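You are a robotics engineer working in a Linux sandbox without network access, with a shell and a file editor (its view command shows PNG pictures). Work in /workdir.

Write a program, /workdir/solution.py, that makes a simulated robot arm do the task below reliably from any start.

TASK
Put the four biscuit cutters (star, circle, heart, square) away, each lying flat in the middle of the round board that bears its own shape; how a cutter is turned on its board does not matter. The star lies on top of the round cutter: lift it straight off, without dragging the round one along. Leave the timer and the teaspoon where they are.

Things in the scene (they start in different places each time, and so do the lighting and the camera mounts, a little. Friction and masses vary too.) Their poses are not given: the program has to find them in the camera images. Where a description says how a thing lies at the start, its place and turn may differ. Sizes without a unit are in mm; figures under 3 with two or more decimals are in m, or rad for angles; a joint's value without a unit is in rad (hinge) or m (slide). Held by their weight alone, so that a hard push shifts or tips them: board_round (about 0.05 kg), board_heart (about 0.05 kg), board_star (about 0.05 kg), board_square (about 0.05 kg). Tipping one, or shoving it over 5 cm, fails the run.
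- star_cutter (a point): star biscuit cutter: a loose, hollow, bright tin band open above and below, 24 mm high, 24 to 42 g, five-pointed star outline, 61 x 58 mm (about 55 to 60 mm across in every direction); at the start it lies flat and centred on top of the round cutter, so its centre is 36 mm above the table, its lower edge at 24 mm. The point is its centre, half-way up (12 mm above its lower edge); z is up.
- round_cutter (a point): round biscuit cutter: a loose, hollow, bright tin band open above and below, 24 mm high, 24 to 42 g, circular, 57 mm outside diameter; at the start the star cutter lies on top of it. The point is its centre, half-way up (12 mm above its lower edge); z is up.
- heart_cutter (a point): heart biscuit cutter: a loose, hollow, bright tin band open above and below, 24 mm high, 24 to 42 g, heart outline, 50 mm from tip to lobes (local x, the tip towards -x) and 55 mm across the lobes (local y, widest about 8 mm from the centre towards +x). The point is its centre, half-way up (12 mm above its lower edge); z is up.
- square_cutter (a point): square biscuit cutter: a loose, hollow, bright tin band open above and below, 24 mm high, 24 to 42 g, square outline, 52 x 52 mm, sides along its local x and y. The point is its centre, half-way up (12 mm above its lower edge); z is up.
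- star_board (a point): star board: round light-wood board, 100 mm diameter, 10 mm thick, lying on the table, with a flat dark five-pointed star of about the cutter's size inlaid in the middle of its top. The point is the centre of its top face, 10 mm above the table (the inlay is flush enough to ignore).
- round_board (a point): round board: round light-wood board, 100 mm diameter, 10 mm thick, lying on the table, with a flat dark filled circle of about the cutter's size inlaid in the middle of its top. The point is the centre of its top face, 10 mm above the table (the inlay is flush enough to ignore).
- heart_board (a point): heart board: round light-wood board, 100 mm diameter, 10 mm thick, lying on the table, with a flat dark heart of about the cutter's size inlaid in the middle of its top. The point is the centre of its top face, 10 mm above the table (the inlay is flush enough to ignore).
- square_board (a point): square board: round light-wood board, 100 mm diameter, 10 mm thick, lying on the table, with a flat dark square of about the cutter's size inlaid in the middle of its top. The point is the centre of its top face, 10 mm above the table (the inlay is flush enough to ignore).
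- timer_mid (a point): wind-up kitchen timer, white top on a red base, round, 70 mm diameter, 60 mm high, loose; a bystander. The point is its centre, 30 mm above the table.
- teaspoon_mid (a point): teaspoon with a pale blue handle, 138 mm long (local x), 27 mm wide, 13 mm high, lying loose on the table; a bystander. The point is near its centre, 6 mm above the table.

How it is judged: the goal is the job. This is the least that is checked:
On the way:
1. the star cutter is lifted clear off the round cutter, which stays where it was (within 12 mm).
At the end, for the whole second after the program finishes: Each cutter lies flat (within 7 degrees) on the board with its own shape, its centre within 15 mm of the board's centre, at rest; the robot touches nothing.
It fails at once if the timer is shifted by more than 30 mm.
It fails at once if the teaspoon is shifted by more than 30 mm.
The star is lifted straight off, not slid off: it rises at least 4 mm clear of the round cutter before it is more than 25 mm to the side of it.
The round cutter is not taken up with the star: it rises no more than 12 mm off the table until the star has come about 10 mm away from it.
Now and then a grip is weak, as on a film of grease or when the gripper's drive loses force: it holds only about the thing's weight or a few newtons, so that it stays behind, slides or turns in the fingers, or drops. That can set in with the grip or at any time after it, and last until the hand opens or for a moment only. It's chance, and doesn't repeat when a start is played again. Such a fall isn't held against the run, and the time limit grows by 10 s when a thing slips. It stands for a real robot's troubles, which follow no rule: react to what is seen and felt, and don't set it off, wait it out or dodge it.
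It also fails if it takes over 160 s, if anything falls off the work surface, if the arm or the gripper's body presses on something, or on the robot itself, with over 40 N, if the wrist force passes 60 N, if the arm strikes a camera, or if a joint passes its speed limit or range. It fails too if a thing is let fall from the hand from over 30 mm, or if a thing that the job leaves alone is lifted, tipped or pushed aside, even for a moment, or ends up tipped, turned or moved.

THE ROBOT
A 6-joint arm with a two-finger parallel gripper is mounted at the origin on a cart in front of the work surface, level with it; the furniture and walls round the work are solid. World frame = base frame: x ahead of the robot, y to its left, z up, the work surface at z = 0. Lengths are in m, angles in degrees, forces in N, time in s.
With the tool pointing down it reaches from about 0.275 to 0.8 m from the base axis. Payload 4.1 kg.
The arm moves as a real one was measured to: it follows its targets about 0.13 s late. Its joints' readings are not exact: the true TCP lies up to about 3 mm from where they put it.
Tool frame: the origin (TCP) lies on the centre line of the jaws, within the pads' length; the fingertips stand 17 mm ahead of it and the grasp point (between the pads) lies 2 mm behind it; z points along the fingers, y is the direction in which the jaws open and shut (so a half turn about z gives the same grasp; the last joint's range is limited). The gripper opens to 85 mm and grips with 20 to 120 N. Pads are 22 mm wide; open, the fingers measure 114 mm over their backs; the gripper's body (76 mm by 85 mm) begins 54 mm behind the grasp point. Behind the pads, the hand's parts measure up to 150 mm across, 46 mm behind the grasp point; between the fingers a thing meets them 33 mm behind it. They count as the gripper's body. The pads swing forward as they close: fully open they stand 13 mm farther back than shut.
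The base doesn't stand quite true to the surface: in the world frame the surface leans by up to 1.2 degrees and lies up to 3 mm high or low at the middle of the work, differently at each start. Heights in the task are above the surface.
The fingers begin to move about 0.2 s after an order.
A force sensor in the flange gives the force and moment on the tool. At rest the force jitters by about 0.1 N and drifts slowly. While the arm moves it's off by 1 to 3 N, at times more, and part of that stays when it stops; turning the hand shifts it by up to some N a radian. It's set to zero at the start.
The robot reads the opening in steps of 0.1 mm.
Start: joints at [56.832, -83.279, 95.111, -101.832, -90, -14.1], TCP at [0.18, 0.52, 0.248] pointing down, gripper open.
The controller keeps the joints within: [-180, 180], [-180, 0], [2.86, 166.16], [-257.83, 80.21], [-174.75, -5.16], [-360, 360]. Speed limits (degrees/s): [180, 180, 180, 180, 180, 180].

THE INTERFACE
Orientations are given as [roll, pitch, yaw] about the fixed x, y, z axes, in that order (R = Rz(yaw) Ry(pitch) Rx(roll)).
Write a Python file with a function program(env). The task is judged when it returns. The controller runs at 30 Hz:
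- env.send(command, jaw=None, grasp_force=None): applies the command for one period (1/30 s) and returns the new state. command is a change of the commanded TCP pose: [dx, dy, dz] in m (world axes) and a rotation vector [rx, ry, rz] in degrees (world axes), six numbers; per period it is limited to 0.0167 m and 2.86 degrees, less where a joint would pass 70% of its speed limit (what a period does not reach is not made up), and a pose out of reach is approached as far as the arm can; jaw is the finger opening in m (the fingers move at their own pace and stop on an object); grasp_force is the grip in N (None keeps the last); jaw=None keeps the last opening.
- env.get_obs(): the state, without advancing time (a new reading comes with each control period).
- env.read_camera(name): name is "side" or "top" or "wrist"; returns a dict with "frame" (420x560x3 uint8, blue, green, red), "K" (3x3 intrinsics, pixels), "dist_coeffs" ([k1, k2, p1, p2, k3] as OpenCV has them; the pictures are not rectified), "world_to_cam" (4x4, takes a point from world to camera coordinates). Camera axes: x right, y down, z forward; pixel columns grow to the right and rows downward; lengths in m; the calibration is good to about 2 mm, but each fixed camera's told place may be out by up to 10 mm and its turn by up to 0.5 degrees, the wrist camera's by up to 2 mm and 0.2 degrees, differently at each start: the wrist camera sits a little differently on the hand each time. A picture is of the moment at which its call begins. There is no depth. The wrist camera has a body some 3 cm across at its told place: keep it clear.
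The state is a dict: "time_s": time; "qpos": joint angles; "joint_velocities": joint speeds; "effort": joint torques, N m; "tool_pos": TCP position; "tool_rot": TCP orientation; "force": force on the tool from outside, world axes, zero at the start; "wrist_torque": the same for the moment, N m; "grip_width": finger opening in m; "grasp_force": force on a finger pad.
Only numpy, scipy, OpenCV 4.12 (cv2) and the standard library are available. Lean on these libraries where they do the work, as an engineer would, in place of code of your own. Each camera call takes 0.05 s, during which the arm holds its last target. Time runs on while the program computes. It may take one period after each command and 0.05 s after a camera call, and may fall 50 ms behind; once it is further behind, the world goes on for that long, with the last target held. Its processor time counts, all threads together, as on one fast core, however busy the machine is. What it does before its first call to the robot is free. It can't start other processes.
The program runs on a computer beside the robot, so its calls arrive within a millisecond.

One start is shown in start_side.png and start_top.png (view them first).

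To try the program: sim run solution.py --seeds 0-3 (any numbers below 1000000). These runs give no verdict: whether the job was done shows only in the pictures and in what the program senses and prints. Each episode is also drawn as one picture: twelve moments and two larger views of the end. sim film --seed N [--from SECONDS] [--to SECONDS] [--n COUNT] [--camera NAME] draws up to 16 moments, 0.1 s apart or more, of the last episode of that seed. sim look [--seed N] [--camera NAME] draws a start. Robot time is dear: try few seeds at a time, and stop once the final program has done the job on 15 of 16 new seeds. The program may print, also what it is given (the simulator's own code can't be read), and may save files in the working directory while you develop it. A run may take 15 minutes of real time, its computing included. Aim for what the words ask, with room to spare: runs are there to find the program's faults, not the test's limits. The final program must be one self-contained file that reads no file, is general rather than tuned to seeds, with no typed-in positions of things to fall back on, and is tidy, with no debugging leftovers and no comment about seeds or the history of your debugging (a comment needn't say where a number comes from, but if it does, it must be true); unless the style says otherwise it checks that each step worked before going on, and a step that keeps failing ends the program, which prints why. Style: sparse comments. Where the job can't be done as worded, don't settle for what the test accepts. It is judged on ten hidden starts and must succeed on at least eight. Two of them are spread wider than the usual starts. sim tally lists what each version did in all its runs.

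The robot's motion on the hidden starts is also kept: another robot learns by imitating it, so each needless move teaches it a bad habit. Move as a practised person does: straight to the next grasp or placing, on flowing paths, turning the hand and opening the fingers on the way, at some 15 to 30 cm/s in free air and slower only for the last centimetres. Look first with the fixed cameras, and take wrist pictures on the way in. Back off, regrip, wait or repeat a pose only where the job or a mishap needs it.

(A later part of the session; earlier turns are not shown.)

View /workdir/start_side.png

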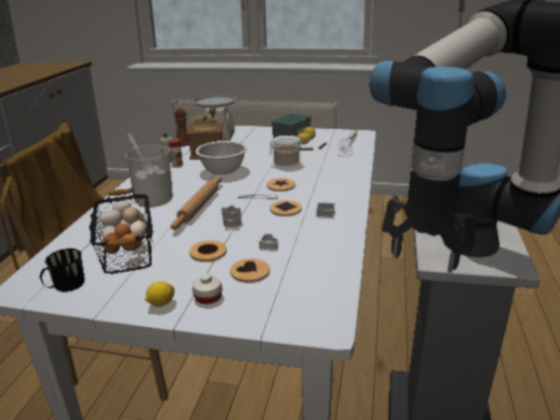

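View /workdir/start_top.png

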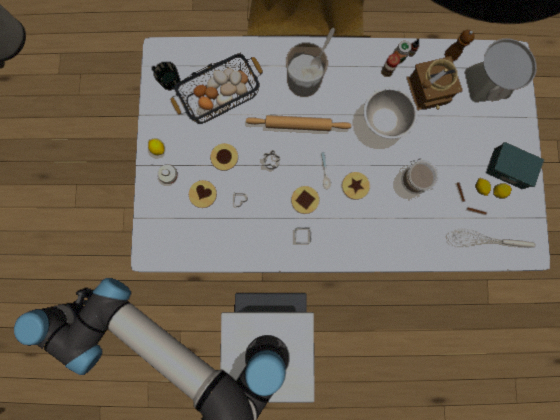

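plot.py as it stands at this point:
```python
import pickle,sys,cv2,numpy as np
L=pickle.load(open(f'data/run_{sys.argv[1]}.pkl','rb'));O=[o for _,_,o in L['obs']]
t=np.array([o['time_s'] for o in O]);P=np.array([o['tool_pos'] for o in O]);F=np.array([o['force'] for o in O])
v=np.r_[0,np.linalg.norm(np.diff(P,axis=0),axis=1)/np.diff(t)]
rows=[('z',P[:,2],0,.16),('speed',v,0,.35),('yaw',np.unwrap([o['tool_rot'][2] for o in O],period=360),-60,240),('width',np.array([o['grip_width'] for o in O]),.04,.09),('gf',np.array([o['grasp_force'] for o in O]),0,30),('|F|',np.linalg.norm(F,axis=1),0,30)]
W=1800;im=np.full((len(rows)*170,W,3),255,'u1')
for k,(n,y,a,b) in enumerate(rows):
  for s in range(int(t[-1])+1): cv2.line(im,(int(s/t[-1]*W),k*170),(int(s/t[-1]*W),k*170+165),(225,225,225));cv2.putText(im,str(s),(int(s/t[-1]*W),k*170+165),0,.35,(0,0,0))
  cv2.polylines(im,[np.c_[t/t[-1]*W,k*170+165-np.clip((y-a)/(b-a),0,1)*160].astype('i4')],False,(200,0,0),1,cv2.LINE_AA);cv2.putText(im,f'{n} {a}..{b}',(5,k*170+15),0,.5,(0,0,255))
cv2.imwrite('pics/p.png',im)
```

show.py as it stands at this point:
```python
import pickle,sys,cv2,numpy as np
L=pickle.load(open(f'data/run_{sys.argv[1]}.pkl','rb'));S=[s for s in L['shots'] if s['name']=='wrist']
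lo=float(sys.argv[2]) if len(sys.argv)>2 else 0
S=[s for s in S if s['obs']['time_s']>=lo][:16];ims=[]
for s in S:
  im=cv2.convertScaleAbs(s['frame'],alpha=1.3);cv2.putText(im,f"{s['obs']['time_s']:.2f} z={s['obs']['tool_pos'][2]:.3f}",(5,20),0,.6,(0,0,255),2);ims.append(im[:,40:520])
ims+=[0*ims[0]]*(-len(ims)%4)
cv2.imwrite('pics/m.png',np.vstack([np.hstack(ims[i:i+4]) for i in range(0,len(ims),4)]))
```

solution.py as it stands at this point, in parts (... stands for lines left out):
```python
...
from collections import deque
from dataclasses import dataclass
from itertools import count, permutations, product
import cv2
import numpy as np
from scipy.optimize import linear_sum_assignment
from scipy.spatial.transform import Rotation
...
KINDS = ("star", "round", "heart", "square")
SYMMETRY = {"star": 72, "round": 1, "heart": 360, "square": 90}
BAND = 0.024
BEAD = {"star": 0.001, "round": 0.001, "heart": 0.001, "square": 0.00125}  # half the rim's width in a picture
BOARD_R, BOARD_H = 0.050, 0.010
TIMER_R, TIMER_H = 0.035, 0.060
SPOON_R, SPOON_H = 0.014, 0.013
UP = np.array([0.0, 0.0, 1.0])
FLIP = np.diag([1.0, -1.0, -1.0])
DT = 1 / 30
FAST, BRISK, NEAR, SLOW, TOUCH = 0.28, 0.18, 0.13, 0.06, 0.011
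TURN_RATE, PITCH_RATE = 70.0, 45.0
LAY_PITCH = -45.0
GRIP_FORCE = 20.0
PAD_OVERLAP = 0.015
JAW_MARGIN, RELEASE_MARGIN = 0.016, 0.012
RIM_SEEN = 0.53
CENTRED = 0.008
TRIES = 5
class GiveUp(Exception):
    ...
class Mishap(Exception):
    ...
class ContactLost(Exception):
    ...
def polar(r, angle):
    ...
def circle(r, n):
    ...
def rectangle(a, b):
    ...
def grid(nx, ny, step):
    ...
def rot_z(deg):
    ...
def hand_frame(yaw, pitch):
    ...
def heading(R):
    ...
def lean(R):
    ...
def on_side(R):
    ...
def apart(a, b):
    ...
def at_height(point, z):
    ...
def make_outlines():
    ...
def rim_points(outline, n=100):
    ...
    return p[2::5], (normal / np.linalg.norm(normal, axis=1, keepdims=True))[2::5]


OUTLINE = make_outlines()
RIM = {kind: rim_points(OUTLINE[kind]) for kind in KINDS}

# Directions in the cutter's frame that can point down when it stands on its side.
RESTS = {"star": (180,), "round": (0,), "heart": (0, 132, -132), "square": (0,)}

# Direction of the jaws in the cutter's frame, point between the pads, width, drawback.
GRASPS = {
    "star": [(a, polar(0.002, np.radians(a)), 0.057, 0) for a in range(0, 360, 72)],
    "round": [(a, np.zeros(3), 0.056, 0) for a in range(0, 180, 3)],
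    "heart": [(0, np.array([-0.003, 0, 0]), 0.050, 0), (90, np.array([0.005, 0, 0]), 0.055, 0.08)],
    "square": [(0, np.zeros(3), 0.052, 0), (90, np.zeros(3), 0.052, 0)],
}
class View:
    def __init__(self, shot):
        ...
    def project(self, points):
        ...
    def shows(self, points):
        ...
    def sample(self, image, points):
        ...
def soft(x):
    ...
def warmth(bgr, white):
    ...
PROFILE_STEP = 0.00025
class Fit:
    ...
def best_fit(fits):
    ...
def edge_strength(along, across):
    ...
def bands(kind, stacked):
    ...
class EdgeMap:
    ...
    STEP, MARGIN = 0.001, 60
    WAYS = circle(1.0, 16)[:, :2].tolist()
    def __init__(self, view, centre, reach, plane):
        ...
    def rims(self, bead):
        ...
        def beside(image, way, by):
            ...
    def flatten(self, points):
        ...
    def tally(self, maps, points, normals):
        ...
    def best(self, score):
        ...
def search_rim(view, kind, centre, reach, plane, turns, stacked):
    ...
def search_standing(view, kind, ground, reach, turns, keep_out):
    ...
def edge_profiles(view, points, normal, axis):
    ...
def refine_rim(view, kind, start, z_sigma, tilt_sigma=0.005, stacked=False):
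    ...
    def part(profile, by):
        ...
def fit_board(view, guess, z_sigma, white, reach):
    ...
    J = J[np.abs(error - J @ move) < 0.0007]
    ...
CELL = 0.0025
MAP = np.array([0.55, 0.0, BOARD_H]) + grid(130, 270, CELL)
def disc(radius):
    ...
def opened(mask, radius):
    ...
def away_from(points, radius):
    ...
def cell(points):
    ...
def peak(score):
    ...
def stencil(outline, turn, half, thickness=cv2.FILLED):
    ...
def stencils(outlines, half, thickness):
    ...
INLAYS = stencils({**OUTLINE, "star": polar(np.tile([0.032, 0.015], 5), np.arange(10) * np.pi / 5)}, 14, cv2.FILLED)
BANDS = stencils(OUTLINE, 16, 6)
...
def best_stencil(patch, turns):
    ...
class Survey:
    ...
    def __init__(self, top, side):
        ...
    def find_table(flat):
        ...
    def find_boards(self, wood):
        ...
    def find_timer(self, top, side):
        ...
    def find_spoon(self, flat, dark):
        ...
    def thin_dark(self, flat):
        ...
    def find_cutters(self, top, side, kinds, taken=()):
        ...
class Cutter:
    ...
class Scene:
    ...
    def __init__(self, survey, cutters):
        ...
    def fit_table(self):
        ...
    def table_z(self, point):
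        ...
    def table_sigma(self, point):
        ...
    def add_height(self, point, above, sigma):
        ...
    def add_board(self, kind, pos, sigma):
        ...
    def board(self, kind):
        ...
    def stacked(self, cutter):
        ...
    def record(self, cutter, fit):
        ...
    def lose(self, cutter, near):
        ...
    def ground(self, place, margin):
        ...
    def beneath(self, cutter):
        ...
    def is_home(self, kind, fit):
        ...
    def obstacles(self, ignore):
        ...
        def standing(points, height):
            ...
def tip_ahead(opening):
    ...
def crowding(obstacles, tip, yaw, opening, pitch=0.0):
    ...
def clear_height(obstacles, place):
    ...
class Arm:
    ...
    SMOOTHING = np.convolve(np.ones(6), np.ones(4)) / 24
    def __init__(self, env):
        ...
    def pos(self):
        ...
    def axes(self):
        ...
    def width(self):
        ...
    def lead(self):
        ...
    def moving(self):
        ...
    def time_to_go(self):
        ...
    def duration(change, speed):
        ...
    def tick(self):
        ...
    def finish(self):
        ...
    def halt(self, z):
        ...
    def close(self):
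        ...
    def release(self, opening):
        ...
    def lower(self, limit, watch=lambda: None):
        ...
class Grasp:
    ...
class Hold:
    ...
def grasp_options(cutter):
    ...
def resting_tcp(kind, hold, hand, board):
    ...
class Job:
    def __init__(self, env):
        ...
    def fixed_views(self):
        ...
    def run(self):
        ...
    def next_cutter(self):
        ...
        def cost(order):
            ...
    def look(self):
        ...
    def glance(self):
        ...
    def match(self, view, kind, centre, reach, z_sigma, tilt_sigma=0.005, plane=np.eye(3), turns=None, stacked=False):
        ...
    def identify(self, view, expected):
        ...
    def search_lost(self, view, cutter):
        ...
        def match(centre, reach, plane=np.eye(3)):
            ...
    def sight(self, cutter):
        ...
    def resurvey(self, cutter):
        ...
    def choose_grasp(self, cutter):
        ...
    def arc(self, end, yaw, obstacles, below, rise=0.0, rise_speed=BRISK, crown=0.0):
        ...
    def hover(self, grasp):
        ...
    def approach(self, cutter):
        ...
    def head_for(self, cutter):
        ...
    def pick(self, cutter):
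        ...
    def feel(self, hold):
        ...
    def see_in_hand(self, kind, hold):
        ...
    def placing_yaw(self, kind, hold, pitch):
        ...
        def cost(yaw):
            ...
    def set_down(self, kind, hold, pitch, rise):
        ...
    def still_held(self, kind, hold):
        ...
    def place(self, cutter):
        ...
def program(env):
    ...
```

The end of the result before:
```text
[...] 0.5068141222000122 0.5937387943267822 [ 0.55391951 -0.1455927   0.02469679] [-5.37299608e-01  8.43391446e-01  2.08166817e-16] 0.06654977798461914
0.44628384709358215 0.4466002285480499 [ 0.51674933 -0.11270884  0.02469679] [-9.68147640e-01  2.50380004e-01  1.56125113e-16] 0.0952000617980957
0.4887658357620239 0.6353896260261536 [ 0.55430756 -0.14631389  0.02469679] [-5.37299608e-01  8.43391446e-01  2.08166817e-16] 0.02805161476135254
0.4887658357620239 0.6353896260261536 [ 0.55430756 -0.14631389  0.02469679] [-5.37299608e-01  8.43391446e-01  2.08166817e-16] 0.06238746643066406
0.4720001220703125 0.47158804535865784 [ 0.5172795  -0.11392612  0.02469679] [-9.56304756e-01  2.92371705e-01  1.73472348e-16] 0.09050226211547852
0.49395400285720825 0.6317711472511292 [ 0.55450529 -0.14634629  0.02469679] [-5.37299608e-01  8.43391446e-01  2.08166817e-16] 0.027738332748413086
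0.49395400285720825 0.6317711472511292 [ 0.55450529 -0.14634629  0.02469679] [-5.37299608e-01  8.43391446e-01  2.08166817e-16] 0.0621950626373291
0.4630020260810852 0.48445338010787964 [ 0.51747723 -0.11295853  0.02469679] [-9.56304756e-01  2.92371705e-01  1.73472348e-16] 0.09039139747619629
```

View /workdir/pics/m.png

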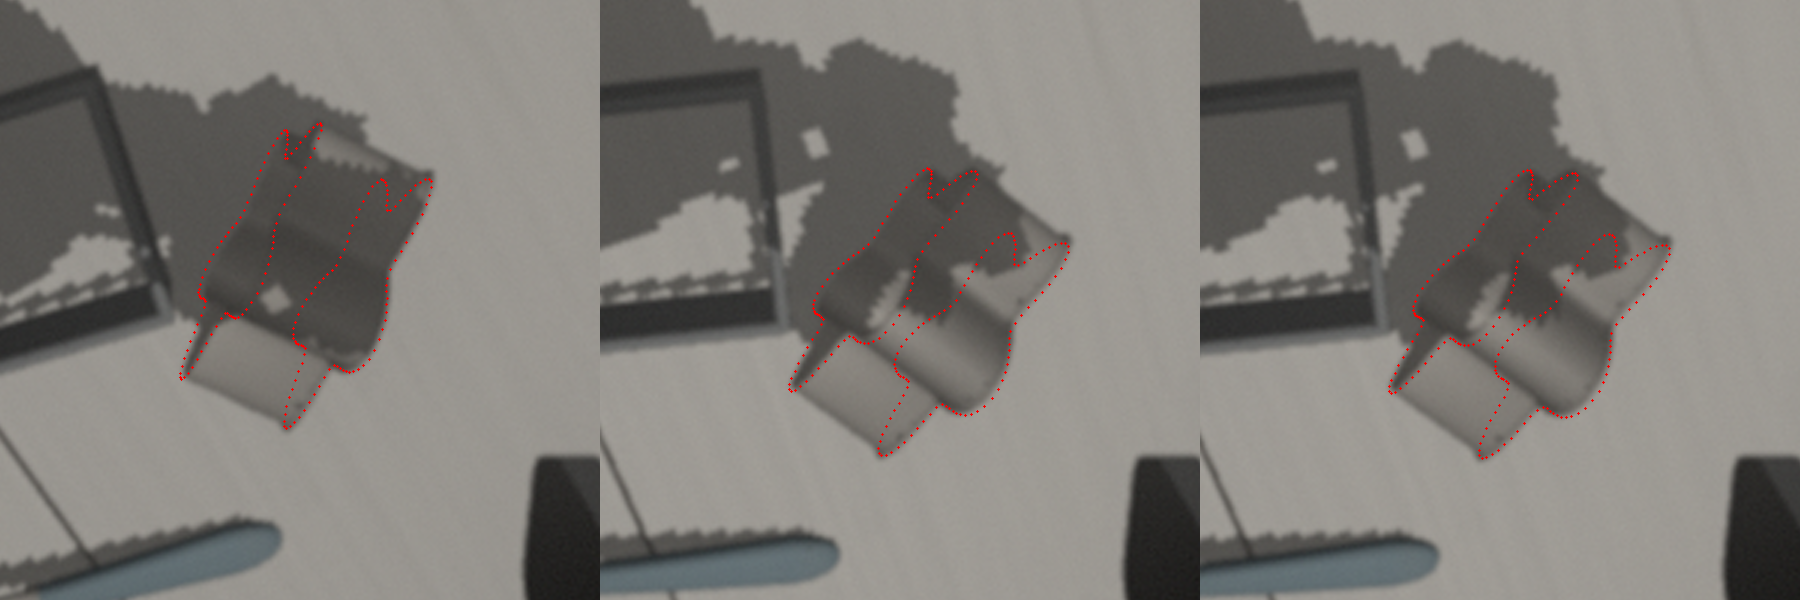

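```bash
cd /workdir; sed -i 's/(0, 132, -132)/(0, 133, -133)/' solution.py; cat > stand.py <<'E'

_place=Job.place;_done=set();_rest=resting_tcp
def _stand(self,cutter):
    global resting_tcp
    if cutter.kind in _done: return _place(self,cutter)
    _done.add(cutter.kind);arm=self.arm
    hold=Hold(arm.width,arm.axes.T@(cutter.pos-arm.pos),arm.axes.T@cutter.R,arm.pos)
    resting_tcp=lambda k,h,hand,b: at_height(b,_rest(k,h,hand,b)[2])
    try: self.set_down(cutter.kind,hold,-73.,0.04)
    except ContactLost:
        self.scene.lose(cutter,hold.landing);return
    finally: resting_tcp=_rest
    arm.release(hold.width+.016);arm.route=[(arm.lead[:3]+.09*UP,arm.lead[3],BRISK)];arm.finish()
    print('STOOD',cutter.kind);self.scene.lose(cutter,self.scene.board(cutter.kind));cutter.failures+=1
Job.place=_stand
E
cat solution.py harness.py stand.py > devstand.py; sim run devstand.py --seeds 26 | grep -v ' board ' | awk '!($2=="match" && $5<0.5)'
```

```text
seed 26: ran (76.29 s, 0.56 s of it while the program computed)
  peaks (forces smoothed over 0.04 s; joint_speed as a share of its limit): {'wrist_N': 42.82, 'joint_speed': 0.43}
  printed:
    4.06 match square 0.6614 0.7559 [559.2, -314.0, 21.7] 60.2634 0.0205 0.0213
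    4.21 second square 0.7838 [559.1, -313.6, 22.1] 60.2302 -0.0023
    4.21 grasp [559.1, -313.6, 20.5] 60.2302 0.052 0.0
    5.39 closed 0.0515 21.6963 [433.3, 209.1, -715.2]
    7.39 match square 0.4529 0.5708 [377.1, -292.2, 77.4] 54.3944 4.2522 0.073
    7.47 held square True [4.5, 3.0, -2.4] 0.0514 29.4759
    8.31 touch True [0.1, -0.0, 10.3] [374.7, -290.6, 6.7] -0.0032
    STOOD square
    12.19 standing 0.5697 [380.5, -286.7, 23.8] [559.2, 829.0, 0.0]
    12.19 standing 0.6494 [380.5, -283.7, 34.6] [559.2, 829.0, 0.0]
    12.19 grasp [373.7, -293.6, 31.2] 56.0 0.0526 0.0
    14.82 closed 0.0518 21.1898 [83.3, -463.6, -288.3]
    16.12 held square False [12.0, -0.1, -3.3] 0.0518 21.0461
    18.43 touch True [0.1, -0.0, -2.9] [376.6, -289.2, 9.3] -0.0016
    20.56 match square 0.6686 0.7936 [375.2, -292.9, 23.6] 55.0764 3.0695 0.0233
    20.64 match square 0.6608 0.7697 [375.4, -291.6, 27.6] 54.8239 2.7028 0.0333
    20.68 match square 0.4844 0.7811 [375.8, -289.1, 35.6] 56.5008 4.0196 0.0473
    21.14 second square 0.7864 [375.3, -292.6, 23.3] 54.8944 -0.0008
    21.14 grasp [374.9, -292.6, 26.0] 54.8944 0.052 0.7044
    22.29 closed 0.0517 21.3054 [818.2, 504.7, 1817.5]
    22.62 match square 0.5002 0.6325 [376.0, -293.9, 38.0] 54.7251 2.67 0.0354
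    22.71 held square True [-0.5, 1.9, 0.2] 0.0517 21.1956
    24.41 touch False [-0.0, 0.0, -5.8] [377.3, -288.7, 10.1] -0.0005
    24.81 match square 0.6689 0.7944 [378.7, -284.0, 33.8] 55.5677 0.8675 0.0342
    24.89 after square 0.7944 [1.2, 4.5, 23.6] 0.8675
    26.02 match star 0.5645 0.6155 [492.0, -74.9, 44.7] 34.4953 0.0065 0.0454
    26.11 grasp [493.6, -76.1, 42.2] 52.4953 0.057 0.0
    27.24 closed 0.0564 20.7278 [-815.6, 432.8, 4332.7]
    29.49 match star 0.3733 0.6128 [458.3, 269.1, 70.2] 42.7943 55.8491 0.0653
    29.52 held star True [-1.7, -4.1, -0.7] 0.0564 21.1215
    30.69 touch True [0.0, 0.0, -0.6] [461.9, 269.1, 2.4] -0.0076
    STOOD star
    34.58 standing 0.5875 [459.2, 278.9, 21.3] [438.4, 898.8, 0.0]
    34.58 standing 0.5608 [462.2, 282.9, 32.2] [438.4, 898.8, 0.0]
    34.58 grasp [456.9, 272.1, 32.3] 64.0 0.0604 0.0
    37.14 closed 0.0591 20.5708 [-736.3, -219.1, 4266.0]
    38.44 held star False [11.8, -0.2, 0.3] 0.0589 23.9798
    40.34 touch True [0.1, 0.1, 1.6] [457.6, 269.4, 6.5] -0.0045
    42.48 match star 0.628 0.7719 [453.1, 259.3, 22.8] 25.643 1.348 0.0199
    42.56 match star 0.6208 0.7716 [453.3, 259.8, 24.2] 25.7623 0.9547 0.0299
    42.59 match star 0.4101 0.7769 [453.6, 260.7, 27.1] 25.8726 0.5247 0.0439
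    43.02 second star 0.781 [453.9, 260.8, 26.2] 26.1825 -0.0043
    43.02 grasp [451.9, 261.1, 23.7] 80.1825 0.057 0.0
    44.21 closed 0.0559 20.1632 [-574.1, -209.6, 4652.9]
    44.54 match star 0.6828 0.8136 [454.2, 260.9, 40.1] 25.2236 0.8408 0.0381
    44.62 held star True [0.3, 2.5, -4.1] 0.0559 21.165
    45.99 touch True [0.2, 0.1, -2.4] [457.8, 269.5, 6.2] -0.0042
    46.39 match star 0.6398 0.8145 [458.0, 269.6, 28.1] 25.2864 0.9937 0.0298
    46.48 after star 0.8145 [-0.1, 0.2, 22.3] 0.9937
    47.94 match round 0.7516 0.784 [489.4, -78.4, 20.3] -0.9842 0.0235 0.0207
    48.02 grasp [489.4, -78.4, 18.0] 80.0158 0.056 0.0
    49.09 closed 0.0558 20.3253 [-364.9, 1119.1, 4550.6]
    51.09 match round 0.4416 0.5601 [419.3, 102.0, 75.6] -3.2745 3.2091 0.0715
    51.17 held round True [4.8, -0.3, -1.4] 0.0558 21.3326
    52.08 touch True [0.4, -0.1, 8.0] [419.8, 100.8, 3.4] -0.003
    STOOD round
    55.96 standing 0.5832 [469.8, 71.8, 24.6] [1000.0, 0.0, 0.0]
    55.96 standing 0.3807 [465.8, 79.3, 34.6] [999.0, -43.6, 0.0]
    round cutter: it is not to be seen there
    61.34 standing 0.5906 [473.6, 88.2, 24.3] [1000.0, 0.0, 0.0]
    61.34 standing 0.5287 [471.6, 96.2, 34.5] [1000.0, 0.0, 0.0]
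    round cutter: it is not to be seen there
    66.72 standing 0.5917 [473.6, 88.1, 24.3] [1000.0, 0.0, 0.0]
    66.72 standing 0.537 [471.6, 96.1, 34.5] [1000.0, 0.0, 0.0]
    66.72 grasp [459.6, 96.1, 32.5] 0.0 0.057 0.0
    70.49 closed 0.0 0.0 [88.9, -111.0, 402.4]
    round cutter: the fingers did not close on it
    72.58 standing 0.5503 [448.7, 109.9, 23.4] [173.6, 984.8, 0.0]
    72.58 standing 0.5267 [451.7, 109.9, 34.6] [173.6, 984.8, 0.0]
    round cutter: it is not to be seen there
    Stopped: the round cutter failed 5 times, last because it is not to be seen there.
    log 8
seed 26 drawn, picture: /workdir/pics/film_13_26.png
1 run
```

```bash
cd /workdir; cat > show2.py <<'E'
import pickle,sys,cv2,numpy as np
L=pickle.load(open(f'data/run_{sys.argv[1]}.pkl','rb'));S=[s for s in L['shots'] if s['name']=='wrist'];ims=[]
for t in sys.argv[2:]:
  s=min(S,key=lambda s:abs(s['obs']['time_s']-float(t)))
  im=cv2.convertScaleAbs(s['frame'][:,40:520],alpha=1.3);cv2.putText(im,f"{s['obs']['time_s']:.2f} z={s['obs']['tool_pos'][2]:.3f}",(5,20),0,.6,(0,0,255),2);ims.append(im)
ims+=[0*ims[0]]*(-len(ims)%4)
cv2.imwrite('pics/m.png',np.vstack([np.hstack(ims[i:i+4]) for i in range(0,len(ims),4)]))
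E
python3 show2.py 8 11.2 20.5 33.6 42.4 55 60.4 65.8 71.6; python3 plot.py 8; sim film --seed 26 --from 12 --to 21 --n 12 --camera side
```

View /workdir/pics/m.png

View /workdir/pics/p.png

```text
picture: /workdir/pics/part_2_26.png
```

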